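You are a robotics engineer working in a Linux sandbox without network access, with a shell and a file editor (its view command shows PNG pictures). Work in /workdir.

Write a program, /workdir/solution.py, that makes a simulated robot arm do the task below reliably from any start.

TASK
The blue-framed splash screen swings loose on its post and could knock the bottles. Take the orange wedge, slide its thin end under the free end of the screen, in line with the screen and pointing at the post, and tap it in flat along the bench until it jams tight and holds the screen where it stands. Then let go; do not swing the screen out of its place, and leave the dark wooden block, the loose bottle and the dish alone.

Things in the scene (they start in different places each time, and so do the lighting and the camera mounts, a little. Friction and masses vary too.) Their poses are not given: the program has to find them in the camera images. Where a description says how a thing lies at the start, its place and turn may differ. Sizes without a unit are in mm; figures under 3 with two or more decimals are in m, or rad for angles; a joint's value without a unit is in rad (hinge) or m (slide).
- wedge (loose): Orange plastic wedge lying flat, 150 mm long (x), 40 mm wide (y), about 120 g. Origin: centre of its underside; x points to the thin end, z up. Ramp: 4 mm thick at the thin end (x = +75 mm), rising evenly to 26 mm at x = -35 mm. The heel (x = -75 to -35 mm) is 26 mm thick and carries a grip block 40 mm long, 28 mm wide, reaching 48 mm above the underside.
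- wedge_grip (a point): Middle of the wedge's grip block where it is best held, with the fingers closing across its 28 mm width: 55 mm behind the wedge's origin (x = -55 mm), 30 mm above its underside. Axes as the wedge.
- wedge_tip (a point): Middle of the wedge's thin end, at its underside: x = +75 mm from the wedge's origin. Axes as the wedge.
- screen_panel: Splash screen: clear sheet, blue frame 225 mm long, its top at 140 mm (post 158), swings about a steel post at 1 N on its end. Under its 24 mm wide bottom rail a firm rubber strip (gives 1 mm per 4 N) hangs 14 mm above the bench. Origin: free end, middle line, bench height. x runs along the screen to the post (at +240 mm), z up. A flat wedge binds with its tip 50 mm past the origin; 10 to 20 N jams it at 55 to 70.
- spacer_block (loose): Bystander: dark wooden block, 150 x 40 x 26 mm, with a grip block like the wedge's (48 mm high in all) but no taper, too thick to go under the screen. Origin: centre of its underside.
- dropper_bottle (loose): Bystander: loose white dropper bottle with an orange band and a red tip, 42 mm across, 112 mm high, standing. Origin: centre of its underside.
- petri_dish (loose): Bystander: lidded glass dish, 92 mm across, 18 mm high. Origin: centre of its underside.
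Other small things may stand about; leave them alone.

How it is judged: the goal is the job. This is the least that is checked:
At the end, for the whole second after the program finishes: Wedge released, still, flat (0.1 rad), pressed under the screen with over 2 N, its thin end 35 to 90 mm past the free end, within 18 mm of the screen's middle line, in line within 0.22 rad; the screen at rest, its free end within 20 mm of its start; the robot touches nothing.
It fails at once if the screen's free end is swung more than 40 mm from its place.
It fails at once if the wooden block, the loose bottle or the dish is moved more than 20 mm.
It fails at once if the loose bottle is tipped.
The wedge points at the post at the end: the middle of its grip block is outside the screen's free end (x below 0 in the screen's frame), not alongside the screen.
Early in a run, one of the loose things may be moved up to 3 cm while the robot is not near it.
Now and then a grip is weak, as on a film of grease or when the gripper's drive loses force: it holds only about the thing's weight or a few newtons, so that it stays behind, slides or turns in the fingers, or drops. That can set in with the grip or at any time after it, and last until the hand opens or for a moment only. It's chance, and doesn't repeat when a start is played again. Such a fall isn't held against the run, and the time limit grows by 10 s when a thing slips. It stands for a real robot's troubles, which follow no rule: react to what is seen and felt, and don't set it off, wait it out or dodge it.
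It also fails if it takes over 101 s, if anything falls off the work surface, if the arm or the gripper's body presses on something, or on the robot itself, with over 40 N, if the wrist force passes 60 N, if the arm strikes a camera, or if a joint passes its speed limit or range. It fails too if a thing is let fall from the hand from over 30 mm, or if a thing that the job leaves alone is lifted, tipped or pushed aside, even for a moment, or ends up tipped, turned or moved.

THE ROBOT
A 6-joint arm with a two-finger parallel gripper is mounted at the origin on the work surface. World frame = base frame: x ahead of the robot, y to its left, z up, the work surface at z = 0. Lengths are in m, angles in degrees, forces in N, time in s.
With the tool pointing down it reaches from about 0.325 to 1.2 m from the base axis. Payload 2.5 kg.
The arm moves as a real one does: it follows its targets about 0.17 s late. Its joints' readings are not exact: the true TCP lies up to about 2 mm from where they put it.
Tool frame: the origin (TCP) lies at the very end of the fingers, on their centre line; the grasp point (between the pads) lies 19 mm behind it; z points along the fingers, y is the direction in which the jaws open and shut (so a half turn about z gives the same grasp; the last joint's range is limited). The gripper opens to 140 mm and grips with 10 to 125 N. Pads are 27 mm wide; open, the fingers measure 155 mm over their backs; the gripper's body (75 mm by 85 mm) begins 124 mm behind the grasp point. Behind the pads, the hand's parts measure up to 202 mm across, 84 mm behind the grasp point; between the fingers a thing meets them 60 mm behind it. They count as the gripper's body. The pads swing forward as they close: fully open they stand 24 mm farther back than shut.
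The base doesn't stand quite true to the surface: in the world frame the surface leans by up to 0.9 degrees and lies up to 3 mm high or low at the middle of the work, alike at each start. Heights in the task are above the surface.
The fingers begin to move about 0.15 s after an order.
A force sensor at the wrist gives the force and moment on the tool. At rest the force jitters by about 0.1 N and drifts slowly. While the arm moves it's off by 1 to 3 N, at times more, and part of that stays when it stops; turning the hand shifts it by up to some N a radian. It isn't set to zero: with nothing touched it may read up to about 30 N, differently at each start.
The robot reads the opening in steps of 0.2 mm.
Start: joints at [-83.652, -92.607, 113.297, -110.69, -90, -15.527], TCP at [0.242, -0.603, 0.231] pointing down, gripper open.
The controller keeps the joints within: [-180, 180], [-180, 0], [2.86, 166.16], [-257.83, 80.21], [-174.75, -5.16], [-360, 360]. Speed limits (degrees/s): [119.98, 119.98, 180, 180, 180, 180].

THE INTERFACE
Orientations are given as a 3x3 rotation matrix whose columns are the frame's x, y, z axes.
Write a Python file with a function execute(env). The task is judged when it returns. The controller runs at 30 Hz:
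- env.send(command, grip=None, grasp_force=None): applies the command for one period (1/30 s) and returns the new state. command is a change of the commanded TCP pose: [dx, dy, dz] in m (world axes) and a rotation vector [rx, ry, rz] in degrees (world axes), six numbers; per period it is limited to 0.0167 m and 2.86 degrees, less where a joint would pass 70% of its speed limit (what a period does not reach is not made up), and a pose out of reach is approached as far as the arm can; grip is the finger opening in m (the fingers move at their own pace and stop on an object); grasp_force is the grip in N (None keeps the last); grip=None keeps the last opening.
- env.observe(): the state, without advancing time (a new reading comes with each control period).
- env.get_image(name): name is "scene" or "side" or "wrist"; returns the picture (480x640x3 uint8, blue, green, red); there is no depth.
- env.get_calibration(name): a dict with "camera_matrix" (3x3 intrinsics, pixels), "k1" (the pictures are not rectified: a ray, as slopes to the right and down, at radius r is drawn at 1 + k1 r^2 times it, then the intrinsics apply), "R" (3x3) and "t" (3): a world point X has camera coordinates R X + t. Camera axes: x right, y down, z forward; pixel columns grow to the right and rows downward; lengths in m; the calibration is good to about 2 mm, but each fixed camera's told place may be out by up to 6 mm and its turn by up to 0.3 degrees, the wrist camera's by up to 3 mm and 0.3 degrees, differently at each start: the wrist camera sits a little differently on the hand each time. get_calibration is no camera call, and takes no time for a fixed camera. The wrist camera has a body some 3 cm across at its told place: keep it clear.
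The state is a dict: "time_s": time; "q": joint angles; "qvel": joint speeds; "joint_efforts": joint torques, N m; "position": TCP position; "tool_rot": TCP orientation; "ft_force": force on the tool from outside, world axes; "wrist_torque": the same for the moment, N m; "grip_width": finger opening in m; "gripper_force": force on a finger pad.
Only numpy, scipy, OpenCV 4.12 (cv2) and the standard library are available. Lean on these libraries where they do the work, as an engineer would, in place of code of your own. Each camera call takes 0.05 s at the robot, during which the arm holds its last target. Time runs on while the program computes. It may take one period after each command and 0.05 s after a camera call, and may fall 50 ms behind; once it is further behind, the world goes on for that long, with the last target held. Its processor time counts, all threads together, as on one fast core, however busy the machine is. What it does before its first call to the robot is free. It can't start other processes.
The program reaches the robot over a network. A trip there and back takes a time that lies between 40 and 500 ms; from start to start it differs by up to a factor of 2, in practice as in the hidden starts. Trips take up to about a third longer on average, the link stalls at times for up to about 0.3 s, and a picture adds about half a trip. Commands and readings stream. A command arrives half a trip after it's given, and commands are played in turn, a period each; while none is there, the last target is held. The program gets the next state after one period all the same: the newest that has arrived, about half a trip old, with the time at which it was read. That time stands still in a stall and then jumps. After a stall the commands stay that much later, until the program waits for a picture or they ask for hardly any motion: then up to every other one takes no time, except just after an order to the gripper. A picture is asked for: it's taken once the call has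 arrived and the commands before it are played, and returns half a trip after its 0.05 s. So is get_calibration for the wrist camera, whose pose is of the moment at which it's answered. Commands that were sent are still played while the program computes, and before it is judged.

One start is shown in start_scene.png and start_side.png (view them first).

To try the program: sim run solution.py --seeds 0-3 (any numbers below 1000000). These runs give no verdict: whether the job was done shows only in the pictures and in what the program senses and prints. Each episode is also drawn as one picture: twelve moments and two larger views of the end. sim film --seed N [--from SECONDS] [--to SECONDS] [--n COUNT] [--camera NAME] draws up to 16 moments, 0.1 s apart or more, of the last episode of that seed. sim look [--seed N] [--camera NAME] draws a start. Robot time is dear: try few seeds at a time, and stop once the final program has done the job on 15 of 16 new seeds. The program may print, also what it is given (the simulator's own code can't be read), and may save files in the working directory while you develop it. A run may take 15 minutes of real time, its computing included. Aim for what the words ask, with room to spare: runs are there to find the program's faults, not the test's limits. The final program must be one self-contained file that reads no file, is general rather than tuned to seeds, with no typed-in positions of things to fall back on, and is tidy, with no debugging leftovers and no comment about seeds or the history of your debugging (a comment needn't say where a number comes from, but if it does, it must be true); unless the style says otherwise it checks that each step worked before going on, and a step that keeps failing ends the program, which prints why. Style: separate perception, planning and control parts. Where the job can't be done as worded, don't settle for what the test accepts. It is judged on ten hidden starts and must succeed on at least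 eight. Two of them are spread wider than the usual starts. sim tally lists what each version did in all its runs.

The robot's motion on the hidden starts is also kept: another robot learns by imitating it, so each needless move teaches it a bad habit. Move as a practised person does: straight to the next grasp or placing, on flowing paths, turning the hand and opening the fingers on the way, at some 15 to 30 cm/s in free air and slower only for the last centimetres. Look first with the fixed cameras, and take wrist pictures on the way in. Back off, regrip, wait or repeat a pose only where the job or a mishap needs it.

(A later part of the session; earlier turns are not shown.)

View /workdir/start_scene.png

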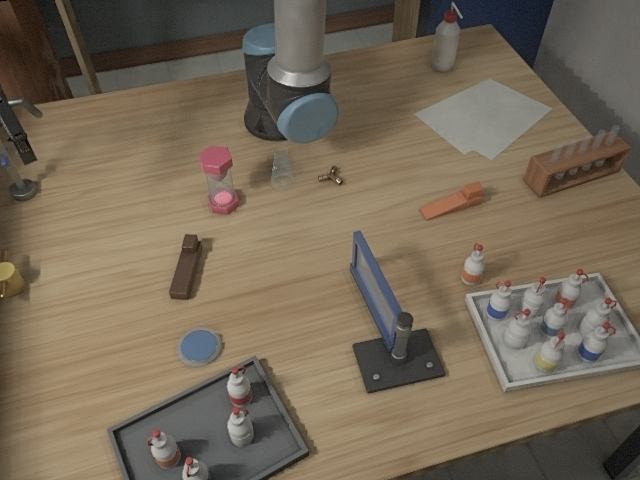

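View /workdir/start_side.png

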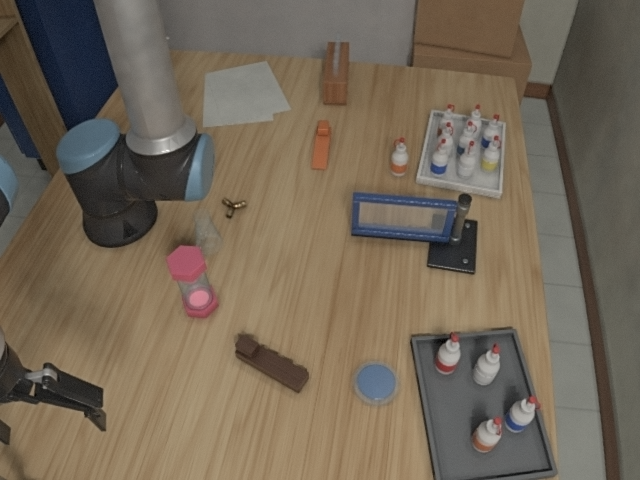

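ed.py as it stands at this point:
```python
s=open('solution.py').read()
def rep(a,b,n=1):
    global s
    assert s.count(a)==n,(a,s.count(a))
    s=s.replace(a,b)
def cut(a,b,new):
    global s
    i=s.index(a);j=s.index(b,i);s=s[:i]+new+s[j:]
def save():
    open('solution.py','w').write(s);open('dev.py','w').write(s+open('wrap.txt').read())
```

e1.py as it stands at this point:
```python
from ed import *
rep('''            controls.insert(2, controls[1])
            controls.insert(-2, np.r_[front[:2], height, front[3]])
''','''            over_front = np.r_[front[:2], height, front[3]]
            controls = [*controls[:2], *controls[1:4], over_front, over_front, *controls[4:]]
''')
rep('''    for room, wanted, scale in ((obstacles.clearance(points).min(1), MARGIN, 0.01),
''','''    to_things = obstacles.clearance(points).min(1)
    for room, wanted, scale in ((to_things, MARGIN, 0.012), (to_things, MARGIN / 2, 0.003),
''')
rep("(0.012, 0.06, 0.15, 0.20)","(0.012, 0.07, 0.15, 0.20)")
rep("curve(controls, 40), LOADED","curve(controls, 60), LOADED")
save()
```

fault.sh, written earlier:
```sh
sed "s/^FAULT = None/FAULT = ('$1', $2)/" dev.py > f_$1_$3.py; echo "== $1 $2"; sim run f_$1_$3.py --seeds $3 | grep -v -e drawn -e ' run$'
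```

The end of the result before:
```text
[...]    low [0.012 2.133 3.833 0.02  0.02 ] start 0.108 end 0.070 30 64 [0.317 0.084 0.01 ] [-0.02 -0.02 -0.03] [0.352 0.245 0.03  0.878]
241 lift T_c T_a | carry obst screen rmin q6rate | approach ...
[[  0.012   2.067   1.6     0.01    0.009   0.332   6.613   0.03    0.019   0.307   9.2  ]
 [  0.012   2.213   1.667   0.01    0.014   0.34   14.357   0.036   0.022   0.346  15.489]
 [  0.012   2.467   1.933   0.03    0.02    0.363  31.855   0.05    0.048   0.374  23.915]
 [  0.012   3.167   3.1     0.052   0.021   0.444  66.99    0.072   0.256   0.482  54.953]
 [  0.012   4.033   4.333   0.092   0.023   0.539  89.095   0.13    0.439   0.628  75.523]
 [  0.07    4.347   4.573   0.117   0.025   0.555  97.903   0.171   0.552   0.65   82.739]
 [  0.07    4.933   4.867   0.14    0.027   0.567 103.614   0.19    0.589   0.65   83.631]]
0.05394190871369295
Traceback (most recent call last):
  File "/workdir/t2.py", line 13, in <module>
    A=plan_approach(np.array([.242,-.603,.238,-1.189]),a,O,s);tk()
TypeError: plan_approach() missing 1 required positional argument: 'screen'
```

```bash
cd /workdir; sed 's/+ 15 \* lift/+ 900 * abs(lift - 0.15)/' dev.py > f_high.py; sim run f_high.py --seeds 15 | grep -v drawn; sh fault.sh loose 1.5 8; sed -n '/^# -* planning/,$p' solution.py; awk 'length>120' solution.py
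```

```text
seed 15: ran (19.03 s, 0.15 s of it while the program computed)
  peaks (forces smoothed over 0.04 s; joint_speed as a share of its limit): {'wrist_N': 18.8, 'joint_speed': 0.4}
  printed:
    r221033_20644
    Done: the wedge is jammed 63 mm under the screen, 1 mm aside, -0.00 rad askew
1 run
== loose 1.5
seed 8: ran (25.19 s, 0.07 s of it while the program computed)
  peaks (forces smoothed over 0.04 s; joint_speed as a share of its limit): {'wrist_N': 16.71, 'joint_speed': 0.35}
  printed:
    r221060_21607
    Mishap: the wedge is not home: 34 mm under the screen, -0 mm aside, 0.02 rad askew
    Done: the wedge is jammed 66 mm under the screen, -0 mm aside, 0.01 rad askew
# ------------------------------------------------------------------ planning

SPEED, TURN_RATE, ACCELERATION = 0.28, 1.25, 0.6
INNER_REACH = 0.335
MARGIN = 0.045          # sideways room for things, which may have been moved since they were seen
SCREEN_MARGIN = 0.02
LOOK_HEIGHT = 0.068     # TCP height of the last look: low, as things may be moved until the hand is near
CLEAR_HEIGHT = 0.10
SURVEY_HEIGHT = 0.28    # for finding a wedge that was lost
CARRY_LIFTS = (0.012, 0.07, 0.15, 0.20)   # the lower the better: a wedge that slips then stays flat
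ENTRY_DEPTH = 0.035     # tip under the screen, clear of the rubber strip, the top rail in view
BIND_DEPTH = 0.050
SKIM = 0.0007           # gap left under the wedge, as the arm is too stiff to press on the bench
OPENINGS = (0.09, 0.07, 0.052)
SHUT, EASED = 0.0, 0.0276               # eased, the pads press on the 28 mm grip block with about 6 N


def hand_points(opening):
    """Points around the TCP that have to stay clear."""
    half = opening / 2
    return np.vstack([box([0], [-half - 0.008, 0, half + 0.008], [0]), box([0], [-half - 0.03, half + 0.03], [0.06]),
                      box([0], [-0.085, 0.085], [0.1]), box([-0.04, 0.04], [-0.04, 0.04], [0.14])])


WEDGE_FOOTPRINT = box(np.linspace(-0.075, 0.075, 6), [-0.02, 0.02], [0])
LOADED_POINTS = np.vstack([hand_points(0.028), WEDGE_FOOTPRINT - WEDGE_GRIP])


def curve(controls, count=120):
    """A smooth path of hand poses from the first control pose to the last."""
    degree = min(3, len(controls) - 1)
    knots = np.r_[[0] * degree, np.linspace(0, 1, len(controls) - degree + 1), [1] * degree]
    return BSpline(knots, np.array(controls), degree)(np.linspace(0, 1, count))


def step_lengths(path):
    """Lengths of a path's steps, a turn counting as the distance that takes as long."""
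    steps = np.diff(path, axis=0)
    return (np.sum(steps[:, :3] ** 2, 1) ** 2 + (steps[:, 3] * SPEED / TURN_RATE) ** 4) ** 0.25 + 1e-9


def schedule(path, slow_start=0.0, slow_end=0.0, slow=0.07):
    """One pose per control period along a path, easing in and out and through bends.
    The first `slow_start` and last `slow_end` metres are taken at `slow`."""
    lengths = step_lengths(path)
    along = np.r_[0, np.cumsum(lengths)]
    heading = np.diff(path, axis=0) * [1, 1, 1, 0.1] / lengths[:, None]
    bend = np.linalg.norm(np.diff(heading, axis=0), axis=1) / lengths[1:]
    limit = np.r_[0, np.minimum(SPEED ** 2, 2 * ACCELERATION / (bend + 1e-9)), 0]
    careful = (along < slow_start) | (along > along[-1] - slow_end)
    limit[careful] = np.minimum(limit[careful], slow ** 2)
    speed = np.sqrt((limit + 2 * ACCELERATION * np.abs(along[:, None] - along)).min(1))
    times = np.r_[0, np.cumsum(2 * lengths / (speed[1:] + speed[:-1]))]
    ticks = np.arange(-1, times[-1] / PERIOD + 3) * PERIOD
    poses = np.column_stack([np.interp(ticks, times, column) for column in path.T])
    return (poses[:-2] + poses[1:-1] + poses[2:]) / 3


def path_cost(path, body, obstacles, screen):
    """Seconds of travel, plus penalties for coming close to things or to the robot's base."""
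    c, s = np.cos(path[:, 3:]), np.sin(path[:, 3:])
    x, y, z = body.T
    points = path[:, None, :3] + np.stack([c * x - s * y, s * x + c * y, z + 0 * c], -1)
    x, y, z = np.moveaxis(relative(points, screen), -1, 0)
    to_screen = np.hypot(np.hypot(x - x.clip(0, 0.26), np.maximum(np.abs(y) - 0.012, 0)), np.maximum(z - 0.16, 0))
    along = np.r_[0, np.cumsum(step_lengths(path))]
    cost = along[-1] / SPEED
    to_things = obstacles.clearance(points).min(1)
    for room, wanted, scale in ((to_things, MARGIN, 0.012), (to_things, MARGIN / 2, 0.003),
                                (to_screen.min(1), SCREEN_MARGIN, 0.003),
                                (np.hypot(path[:, 0], path[:, 1]), INNER_REACH, 0.006)):
        # No more room is asked for than the goal has, nor at first than the start has.
        excused = np.maximum(wanted - room[0] - 0.15 * along, 0)
        cost += (max(np.max(min(wanted, room[-1]) - room - excused), 0) / scale) ** 2
    return cost


def between(start, goal, share, bulge, height, turned):
    """A control pose part of the way from start to goal, moved aside by `bulge`."""
    way = (goal - start)[:2]
    aside = np.array([-way[1], way[0]]) / max(np.linalg.norm(way), 0.1)
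    return np.r_[start[:2] + share * way + bulge * aside, height, start[3] + turned * (goal[3] - start[3])]


def grasp_pose(wedge, near_yaw):
    return np.r_[place(WEDGE_GRIP, wedge)[:2], WEDGE_GRIP[2], near_yaw + wrap(wedge[3] - near_yaw)]


def choose_opening(grasp, obstacles):
    """The widest opening that leaves room for the things around the grasp."""
    for opening in OPENINGS:
        if obstacles.clearance(place(hand_points(opening), np.r_[grasp, 0])).min() >= MARGIN:
            break
    return opening


def plan_approach(hand, goal, opening, obstacles, screen):
    """To the pose above the wedge, over whatever stands in the way."""
    options = []
    for height, bulge in itertools.product((CLEAR_HEIGHT, 0.15, 0.19, 0.23, 0.27), (0, -0.05, 0.05, -0.12, 0.12)):
        controls = [hand, between(hand, goal, 0.3, bulge, max(height, hand[2]), 0.3),
                    between(hand, goal, 0.75, bulge / 2, height, 0.8),
                    np.r_[goal[:2], (height + goal[2]) / 2, goal[3]], goal]
        if hand[2] < CLEAR_HEIGHT:
            controls.insert(1, np.r_[hand[:2], height, hand[3]])
        options.append((path_cost(curve(controls, 60), hand_points(opening), obstacles, screen), controls))
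    return schedule(curve(min(options, key=lambda option: option[0])[1]))


def plan_descent(hand, grasp):
    """Down onto the grip block, lined up with it before the fingers are beside it."""
    above = [np.r_[grasp[:2], grasp[2] + share * (hand[2] - grasp[2]), grasp[3]] for share in (0.9, 0.6, 0.3)]
    return schedule(curve([hand, *above, grasp]), slow_end=0.012)


def hand_at_depth(screen, depth, tip_in_hand, near_yaw, lift=0.0):
    """The hand pose that puts the wedge's tip `depth` past the screen's free end, in line with it.
    `tip_in_hand` is the tip's (x, y, z, yaw) as seen from the TCP."""
    yaw = near_yaw + wrap(screen[3] - tip_in_hand[3] - near_yaw)
    tip = np.r_[place(np.array([depth, 0, 0]), screen)[:2], lift]
    return np.r_[tip - rot_z(yaw) @ tip_in_hand[:3], yaw]


def plan_carry(hand, tip_in_hand, obstacles, screen):
    """One sweep: lift, carry and turn, come down before the screen and slide the tip under it."""
    options = []
    for lift, bulge, lead, (early, late) in itertools.product(
            CARRY_LIFTS, (0, -0.06, 0.06, -0.14, 0.14), (0.025, 0.05, 0.08), ((0.35, 0.8), (0.05, 0.55), (0.7, 1))):
        landing, front = (hand_at_depth(screen, depth, tip_in_hand, screen[3], height)
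                          for depth, height in ((-0.018, 0.003), (-lead - 0.1 * lift, min(lift, 0.03))))
        height = hand[2] + lift
        controls = [hand, np.r_[hand[:2], height, hand[3]], between(hand, front, 0.25, bulge, height, early),
                    between(hand, front, 0.7, bulge, height, late), front, landing]
        if lift > CARRY_LIFTS[0]:
            over_front = np.r_[front[:2], height, front[3]]
            controls = [*controls[:2], *controls[1:4], over_front, over_front, *controls[4:]]
        options.append((path_cost(curve(controls, 60), LOADED_POINTS, obstacles, screen) + 15 * lift, controls))
    controls = min(options, key=lambda option: option[0])[1]
    entry = curve([controls[-1], *(hand_at_depth(screen, depth, tip_in_hand, screen[3], SKIM)
                                   for depth in (-0.008, ENTRY_DEPTH))], 30)
    return schedule(np.vstack([curve(controls, 160), entry[1:]]), slow_start=0.004, slow_end=0.06)


def plan_carry_grip(poses):
    """The finger opening for each pose of a carry: shut, then eased in time for the way down.
    A wedge that has sunk in the fingers then yields to the bench instead of being crushed on it."""
    heights = poses[:, 2]
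    coming_down = np.flatnonzero(heights >= min(heights.max() - 0.0005, WEDGE_GRIP[2] + 0.02))[-1]
    return np.where(np.arange(len(poses)) < coming_down - 0.25 / PERIOD, SHUT, EASED)


def plan_slide(hand, screen, tip, depth, tip_in_hand, height):
    """Along the bench to `depth` with the TCP at `height`. `tip` is the wedge's depth, offset and
    skew now. It is lined up only while clear of the strip, so that it does not drag the screen."""
    start, offset, skew = tip
    ahead = np.r_[rot_z(screen[3] + skew)[:, 0], 0]
    binding = start > BIND_DEPTH - 0.004
    if binding and abs(offset) < 0.01 and abs(skew) < 0.1:
        controls = [hand + ahead * share * (depth - start) for share in (0.5, 1)]
    else:
        back = max(start - 0.01, 0) if binding or abs(skew) > 0.3 else 0
        controls = [hand - ahead * back] * (2 if back else 0)
        controls += [hand_at_depth(screen, along, tip_in_hand, hand[3])
                     for along in np.linspace(start - back, depth, 5)[1:]]
    return schedule(curve([hand, *(np.r_[c[:2], height, c[3]] for c in controls)], 60), slow_end=np.inf, slow=0.05)


def plan_tap(hand, ahead, length, rise):
    return schedule(curve([hand, hand + np.r_[ahead[:2] * length, rise, 0]], 10))


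def plan_rise(hand, height):
    return schedule(curve([hand, np.r_[hand[:2], height, hand[3]]], 40))


# ------------------------------------------------------------------- control

CARRY_GRIP, DRIVE_GRIP = 15, 40
HELD_WIDTHS = (0.022, 0.034)
VERTICAL_STIFFNESS, SIDEWAYS_STIFFNESS = 25e3, 10e3     # of the arm with the wedge in hand, N/m
TOOL_DOWN = np.diag([1.0, -1.0, -1.0])


class Arm:
    """Streams hand poses to the robot and reads its sensors."""

    def __init__(self, env):
        self.env = env
        self.lens = env.get_calibration("wrist")
        self.state = env.observe()
        tool, tcp = np.array(self.state["tool_rot"]), np.array(self.state["position"])
        self.camera_rot = np.array(self.lens["R"]) @ tool
        self.camera_shift = np.array(self.lens["R"]) @ tcp + self.lens["t"]
        self.target = self.pose(0.0)
        self.sent_position, self.sent_rot = tcp, tool
        self.grip_order = None
        self.forces = []        # one reading for each period sent

    def pose(self, near_yaw=None):
        """The measured hand pose."""
        near_yaw = self.target[3] if near_yaw is None else near_yaw
        x_axis = BENCH_ROT.T @ np.array(self.state["tool_rot"])[:, 0]
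        return np.r_[(self.state["position"] - BENCH_ORIGIN) @ BENCH_ROT,
                     near_yaw + wrap(np.arctan2(x_axis[1], x_axis[0]) - near_yaw)]

    def send(self, pose, grip=None, force=None):
        """One period towards `pose`. The hand takes on the bench's lean over the first second."""
        lean = Rotation.from_matrix(BENCH_ROT).as_rotvec() * min(1, len(self.forces) * PERIOD)
        rot = Rotation.from_rotvec(lean).as_matrix() @ rot_z(pose[3]) @ TOOL_DOWN
        position = BENCH_ROT @ pose[:3] + BENCH_ORIGIN
        turn = Rotation.from_matrix(rot @ self.sent_rot.T).as_rotvec(degrees=True)
        if grip is None or (grip, force) == self.grip_order:
            grip = force = None
        else:
            self.grip_order = (grip, force)
        self.state = self.env.send([*(position - self.sent_position), *turn], grip=grip, grasp_force=force)
        self.target, self.sent_position, self.sent_rot = np.array(pose), position, rot
        self.forces.append(self.force())

    def follow(self, poses, grips=None, force=None, alarm=None):
        """Play the poses, with one finger opening for all or one for each.
        If `alarm` goes off, brake along the path and return False."""
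        for i, (pose, grip) in enumerate(zip(poses, np.broadcast_to(grips, len(poses)).tolist())):
            self.send(pose, grip, force)
            if alarm and alarm():
                for index in i + np.cumsum(np.linspace(0.85, 0.15, 6)):
                    self.send(np.array([np.interp(index, np.arange(len(poses)), column) for column in poses.T]))
                return False
        return True

    def wait(self, condition, timeout):
        """Hold the target until the readings, which arrive late, meet `condition`."""
        for _ in range(round(timeout / PERIOD)):
            if condition():
                return True
            self.send(self.target)
        return condition()

    def arrived(self, tolerance):
        return np.linalg.norm((self.pose() - self.target) * [1, 1, 1, 0.1]) < tolerance

    def force(self):
        """The force on the hand in the bench frame; the sensor's offset is still in it."""
        return np.array(self.state["ft_force"]) @ BENCH_ROT

    def holding(self):
        return HELD_WIDTHS[0] < self.state["grip_width"] < HELD_WIDTHS[1]

    def close(self, force):
        self.send(self.target, SHUT, force)
        self.wait(lambda: self.state["grip_width"] < HELD_WIDTHS[0]
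                  or self.holding() and self.state["gripper_force"] > 1, 2.2)
        return self.holding()

    def open(self):
        self.send(self.target, OPENINGS[-1])
        if not self.wait(lambda: self.state["grip_width"] > OPENINGS[-1] - 0.01, 3):
            raise JobFailed("the gripper does not open")

    def fixed_views(self):
        return [View(self.env.get_image(name), self.env.get_calibration(name)) for name in ("scene", "side")]

    def wrist_view(self):
        """A wrist picture, taken once the arm has caught up with its target."""
        for _ in range(7):
            self.send(self.target)
        image = self.env.get_image("wrist")
        self.state = self.env.observe()
        if not self.wait(lambda: self.arrived(0.002), 1):
            self._adopt_measured_pose()
        rot = self.camera_rot @ np.array(self.state["tool_rot"]).T
        return View(image, {**self.lens, "R": rot, "t": self.camera_shift - rot @ self.state["position"]})

    def _adopt_measured_pose(self):
        """The controller drops what it cannot reach in a period, so go on from where the arm is."""
        self.target = self.pose()
        self.sent_position, self.sent_rot = np.array(self.state["position"]), np.array(self.state["tool_rot"])


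# ----------------------------------------------------------------------- job

ATTEMPTS = 5
WEDGE_WEIGHT = 1.2
SNUG_DEPTH = 0.056      # the wedge is slid this far and tapped from there
TAP = 0.004
SQUEEZE_SINK = 0.00035  # the pads swing forward by about this as the grip tightens
JAM_FORCE, MOST_FORCE = 12, 25
TAPPED_DEPTHS = (0.061, 0.067)      # tapping ends between these, once the wedge resists
TIGHT_DEPTHS = (0.056, 0.085)


class Job:
    def __init__(self, env):
        self.arm = Arm(env)
        views = self.arm.fixed_views()
        self.wedge, self.screen = find_wedge(views), find_screen(views)
        if self.wedge is None or self.screen is None:
            raise JobFailed("the fixed cameras do not show the " + ("wedge" if self.wedge is None else "screen"))
        self.obstacles = Obstacles(views, self.wedge, self.screen)
        self.screen_start = self.screen[:2]
        self.wedge_just_seen = False
        self.tip_in_hand = None
        self.hanging_force = None

    def run(self):
        for _ in range(ATTEMPTS):
            try:
                self.pick()
                self.bring_under_screen()
                self.check_seating()
                jammed = self.tap_in()
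                self.let_go(jammed)
                return
            except Mishap as mishap:
                print(f"Mishap: {mishap}")
                self.arm.open()
        self.arm.follow(plan_rise(self.arm.target, CLEAR_HEIGHT))
        raise JobFailed(f"the wedge is not jammed after {ATTEMPTS} attempts")

    def tip(self):
        """The wedge's tip in the screen's frame: depth, side offset and skew."""
        depth, offset, _ = relative(place(WEDGE_TIP, self.wedge), self.screen)
        return depth, offset, wrap(self.wedge[3] - self.screen[3])

    def wedge_is_at_screen(self):
        x, y, _ = relative(place(WEDGE_FOOTPRINT, self.wedge), self.screen).T
        return np.any((x > -0.015) & (x < SCREEN_LENGTH) & (np.abs(y) < 0.03))

    def relief(self):
        """How far the hand has to rise to stop pressing the wedge on the bench."""
        return max(self.arm.force()[2] - self.hanging_force, 0) / VERTICAL_STIFFNESS

    def track_held_wedge(self):
        """Keep the wedge's place up to date with the hand; False once it has left the fingers."""
        if self.arm.holding():
            hand = self.arm.pose()
            yaw = hand[3] + self.tip_in_hand[3]
            origin = hand[:3] + rot_z(hand[3]) @ self.tip_in_hand[:3] - rot_z(yaw) @ WEDGE_TIP
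            self.wedge = np.r_[origin[:2], 0, yaw, 0]
        return self.arm.holding()

    def move_wedge(self, poses, force, grips=SHUT):
        if not self.arm.follow(poses, grips, force, alarm=lambda: not self.track_held_wedge()):
            raise Mishap("the wedge slipped out of the fingers")

    def measure_at_screen(self, view):
        """Update wedge and screen from one picture, so that the camera's error cancels between them."""
        wedge, screen = see_wedge_at_screen(view, self.wedge), see_screen_below(view, self.screen)
        if screen is not None:
            self.screen = screen
        if wedge is not None:
            self.wedge = wedge
        return wedge is not None

    def look_for_wedge(self):
        """Move close above where the wedge is believed to lie and measure it with the wrist camera."""
        for _ in range(4):
            grasp = grasp_pose(self.wedge, 0.7 * self.screen[3] + 0.3 * self.arm.target[3])
            above, opening = np.r_[grasp[:2], LOOK_HEIGHT, grasp[3]], choose_opening(grasp, self.obstacles)
            self.arm.follow(plan_approach(self.arm.target, above, opening, self.obstacles, self.screen), opening)
            view = self.arm.wrist_view()
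            if self.wedge_is_at_screen() and self.measure_at_screen(view):
                return
            wedge = find_wedge_below(view, self.wedge)
            if wedge is None:
                wedge = find_wedge(self.arm.fixed_views())
            if wedge is None:
                self.arm.follow(plan_rise(self.arm.target, SURVEY_HEIGHT))
                wedge = find_wedge_below(self.arm.wrist_view(), self.wedge)
            if wedge is not None:
                self.wedge = wedge
                change = grasp_pose(wedge, grasp[3]) - grasp
                if np.hypot(*change[:2]) < 0.05 and abs(change[3]) < 0.6:
                    return
        raise JobFailed("the wedge is not seen lying flat on the bench")

    def pick(self):
        if not self.wedge_just_seen:
            self.look_for_wedge()
        self.wedge_just_seen = False
        self.hanging_force = self.arm.force()[2] - WEDGE_WEIGHT
        self.arm.follow(plan_descent(self.arm.target, grasp_pose(self.wedge, self.arm.target[3])))
        if not self.arm.close(CARRY_GRIP):
            raise Mishap("the fingers missed the grip block")
        self.tip_in_hand = np.r_[WEDGE_TIP - WEDGE_GRIP, 0]

    def bring_under_screen(self):
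        hand = self.arm.target
        if not self.wedge_is_at_screen():
            poses = plan_carry(hand, self.tip_in_hand, self.obstacles, self.screen)
            self.move_wedge(poses, CARRY_GRIP, plan_carry_grip(poses))
        elif self.tip()[0] < ENTRY_DEPTH - 0.005:
            self.move_wedge(plan_slide(hand, self.screen, self.tip(), ENTRY_DEPTH, self.tip_in_hand,
                                       hand[2] + SKIM), CARRY_GRIP)

    def check_seating(self):
        """Measure how the wedge sits in the fingers and under the screen."""
        view = self.arm.wrist_view()
        if not self.track_held_wedge():
            raise Mishap("the wedge slipped out of the fingers")
        seen = self.measure_at_screen(view)
        hand = self.arm.pose()
        self.tip_in_hand = np.r_[relative(place(WEDGE_TIP, self.wedge), hand), wrap(self.wedge[3] - hand[3])]
        if not seen or abs(self.tip_in_hand[0] - (WEDGE_TIP - WEDGE_GRIP)[0]) > 0.012:
            raise Mishap("the wedge has shifted in the fingers")

    def tap_in(self):
        """Slide the wedge snug, then drive it on in short taps until it resists; True if it does.
        Pushing bends the arm towards the bench, so each stroke also takes that load off."""
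        arm, ahead = self.arm, rot_z(self.screen[3])[:, 0]
        free_since = len(arm.forces) - 15

        def push():
            return np.percentile(np.array(arm.forces[free_since:]) @ ahead, 85) - arm.force() @ ahead

        def stroke_felt():
            return (arm.target - arm.pose())[:3] @ ahead < 0.0004 + push() / SIDEWAYS_STIFFNESS

        depth = max(SNUG_DEPTH, self.tip()[0] + 0.001)
        height = max(arm.target[2] + self.relief(), WEDGE_GRIP[2] + SKIM) + SQUEEZE_SINK
        self.move_wedge(plan_slide(arm.target, self.screen, self.tip(), depth, self.tip_in_hand, height), DRIVE_GRIP)
        relief = 0.0
        while True:
            depth += TAP
            self.move_wedge(plan_tap(arm.target, ahead, TAP, relief), DRIVE_GRIP)
            arm.wait(stroke_felt, 1.6)
            self.track_held_wedge()
            force, relief = push(), self.relief()
            if force >= MOST_FORCE or force >= JAM_FORCE and depth >= TAPPED_DEPTHS[0]:
                return True
            if depth >= TAPPED_DEPTHS[1] or depth >= TAPPED_DEPTHS[0] and force < JAM_FORCE / 3:
                return False

    def let_go(self, jammed):
        """Release, rise, and check that the wedge stays in as far as it should."""
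        self.arm.open()
        self.arm.follow(plan_rise(self.arm.target, CLEAR_HEIGHT))
        self.wedge_just_seen = self.measure_at_screen(self.arm.wrist_view())
        if not self.wedge_just_seen:
            raise Mishap("the wedge is not seen under the screen")
        depth, offset, skew = self.tip()
        report = f"{depth * 1e3:.0f} mm under the screen, {offset * 1e3:.0f} mm aside, {skew:.2f} rad askew"
        least = TIGHT_DEPTHS[0] if jammed else TAPPED_DEPTHS[0]
        if not (least < depth < TIGHT_DEPTHS[1] and abs(offset) < 0.013 and abs(skew) < 0.15):
            raise Mishap(f"the wedge is not home: {report}")
        if np.linalg.norm(self.screen[:2] - self.screen_start) > 0.02:
            raise JobFailed("the wedge is in, but the screen is no longer where it stood")
        print(f"Done: the wedge is jammed {report}")


def execute(env):
    try:
        Job(env).run()
    except JobFailed as reason:
        print(f"Stopped: {reason}")
```

```bash
cd /workdir; cat > e1.py <<'E'
from ed import *
rep("binding = start > BIND_DEPTH - 0.004","binding = start + 0.7 * abs(offset) > BIND_DEPTH - 0.004     # too little free travel to line up")
rep('''{offset * 1e3:.0f} mm aside, {skew:.2f} rad askew"''','''{abs(offset) * 1e3:.0f} mm aside, {abs(skew):.2f} rad askew"''')
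rep("report = f\"{depth * 1e3:.0f} mm under the screen,","report = f\"{depth * 1e3:.0f} mm deep,")
save()
E
python3 e1.py; sh fault.sh drop 0.9 16; sim run solution.py --seeds 100-107
```

```text
== drop 0.9
seed 16: ran (19.87 s, 0.12 s of it while the program computed)
  peaks (forces smoothed over 0.04 s; joint_speed as a share of its limit): {'wrist_N': 24.78, 'joint_speed': 0.34}
  printed:
    r221107_22445
    Mishap: the wedge slipped out of the fingers
    Done: the wedge is jammed 62 mm deep, 0 mm aside, 0.00 rad askew
seed 100: ran (15.84 s, 0.12 s of it while the program computed)
  peaks (forces smoothed over 0.04 s; joint_speed as a share of its limit): {'wrist_N': 15.33, 'joint_speed': 0.44}
  printed:
    Done: the wedge is jammed 67 mm deep, 0 mm aside, 0.01 rad askew
seed 101: ran (16.47 s, 0.1 s of it while the program computed)
  peaks (forces smoothed over 0.04 s; joint_speed as a share of its limit): {'wrist_N': 22.62, 'joint_speed': 0.22}
  printed:
    Done: the wedge is jammed 65 mm deep, 0 mm aside, 0.00 rad askew
seed 102: ran (15.89 s, 0.07 s of it while the program computed)
  peaks (forces smoothed over 0.04 s; joint_speed as a share of its limit): {'wrist_N': 17.8, 'joint_speed': 0.28}
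  printed:
    Done: the wedge is jammed 62 mm deep, 0 mm aside, 0.00 rad askew
seed 103: ran (17.12 s, 0.18 s of it while the program computed)
  peaks (forces smoothed over 0.04 s; joint_speed as a share of its limit): {'wrist_N': 23.0, 'joint_speed': 0.34}
  printed:
    Done: the wedge is jammed 66 mm deep, 0 mm aside, 0.01 rad askew
seed 104: ran (16.37 s, 0.12 s of it while the program computed)
  peaks (forces smoothed over 0.04 s; joint_speed as a share of its limit): {'wrist_N': 16.58, 'joint_speed': 0.4}
  printed:
    Done: the wedge is jammed 62 mm deep, 0 mm aside, 0.00 rad askew
seed 105: ran (19.16 s, 0.11 s of it while the program computed)
  peaks (forces smoothed over 0.04 s; joint_speed as a share of its limit): {'wrist_N': 24.8, 'joint_speed': 0.33}
  printed:
    Done: the wedge is jammed 63 mm deep, 0 mm aside, 0.00 rad askew
seed 106: ran (23.47 s, 0.12 s of it while the program computed)
  peaks (forces smoothed over 0.04 s; joint_speed as a share of its limit): {'wrist_N': 22.44, 'joint_speed': 0.43}
  printed:
    Mishap: the wedge is not home: 57 mm deep, 0 mm aside, 0.01 rad askew
    Done: the wedge is jammed 65 mm deep, 0 mm aside, 0.01 rad askew
seed 107: ran (18.46 s, 0.11 s of it while the program computed)
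  peaks (forces smoothed over 0.04 s; joint_speed as a share of its limit): {'wrist_N': 19.27, 'joint_speed': 0.53}
  printed:
    Done: the wedge is jammed 66 mm deep, 1 mm aside, 0.01 rad askew
seed 100 drawn, picture: /workdir/pics/film_46_100.png
seed 101 drawn, picture: /workdir/pics/film_46_101.png
seed 102 drawn, picture: /workdir/pics/film_46_102.png
seed 103 drawn, picture: /workdir/pics/film_46_103.png
seed 104 drawn, picture: /workdir/pics/film_46_104.png
seed 105 drawn, picture: /workdir/pics/film_46_105.png
seed 106 drawn, picture: /workdir/pics/film_46_106.png
seed 107 drawn, picture: /workdir/pics/film_46_107.png
8 run
```

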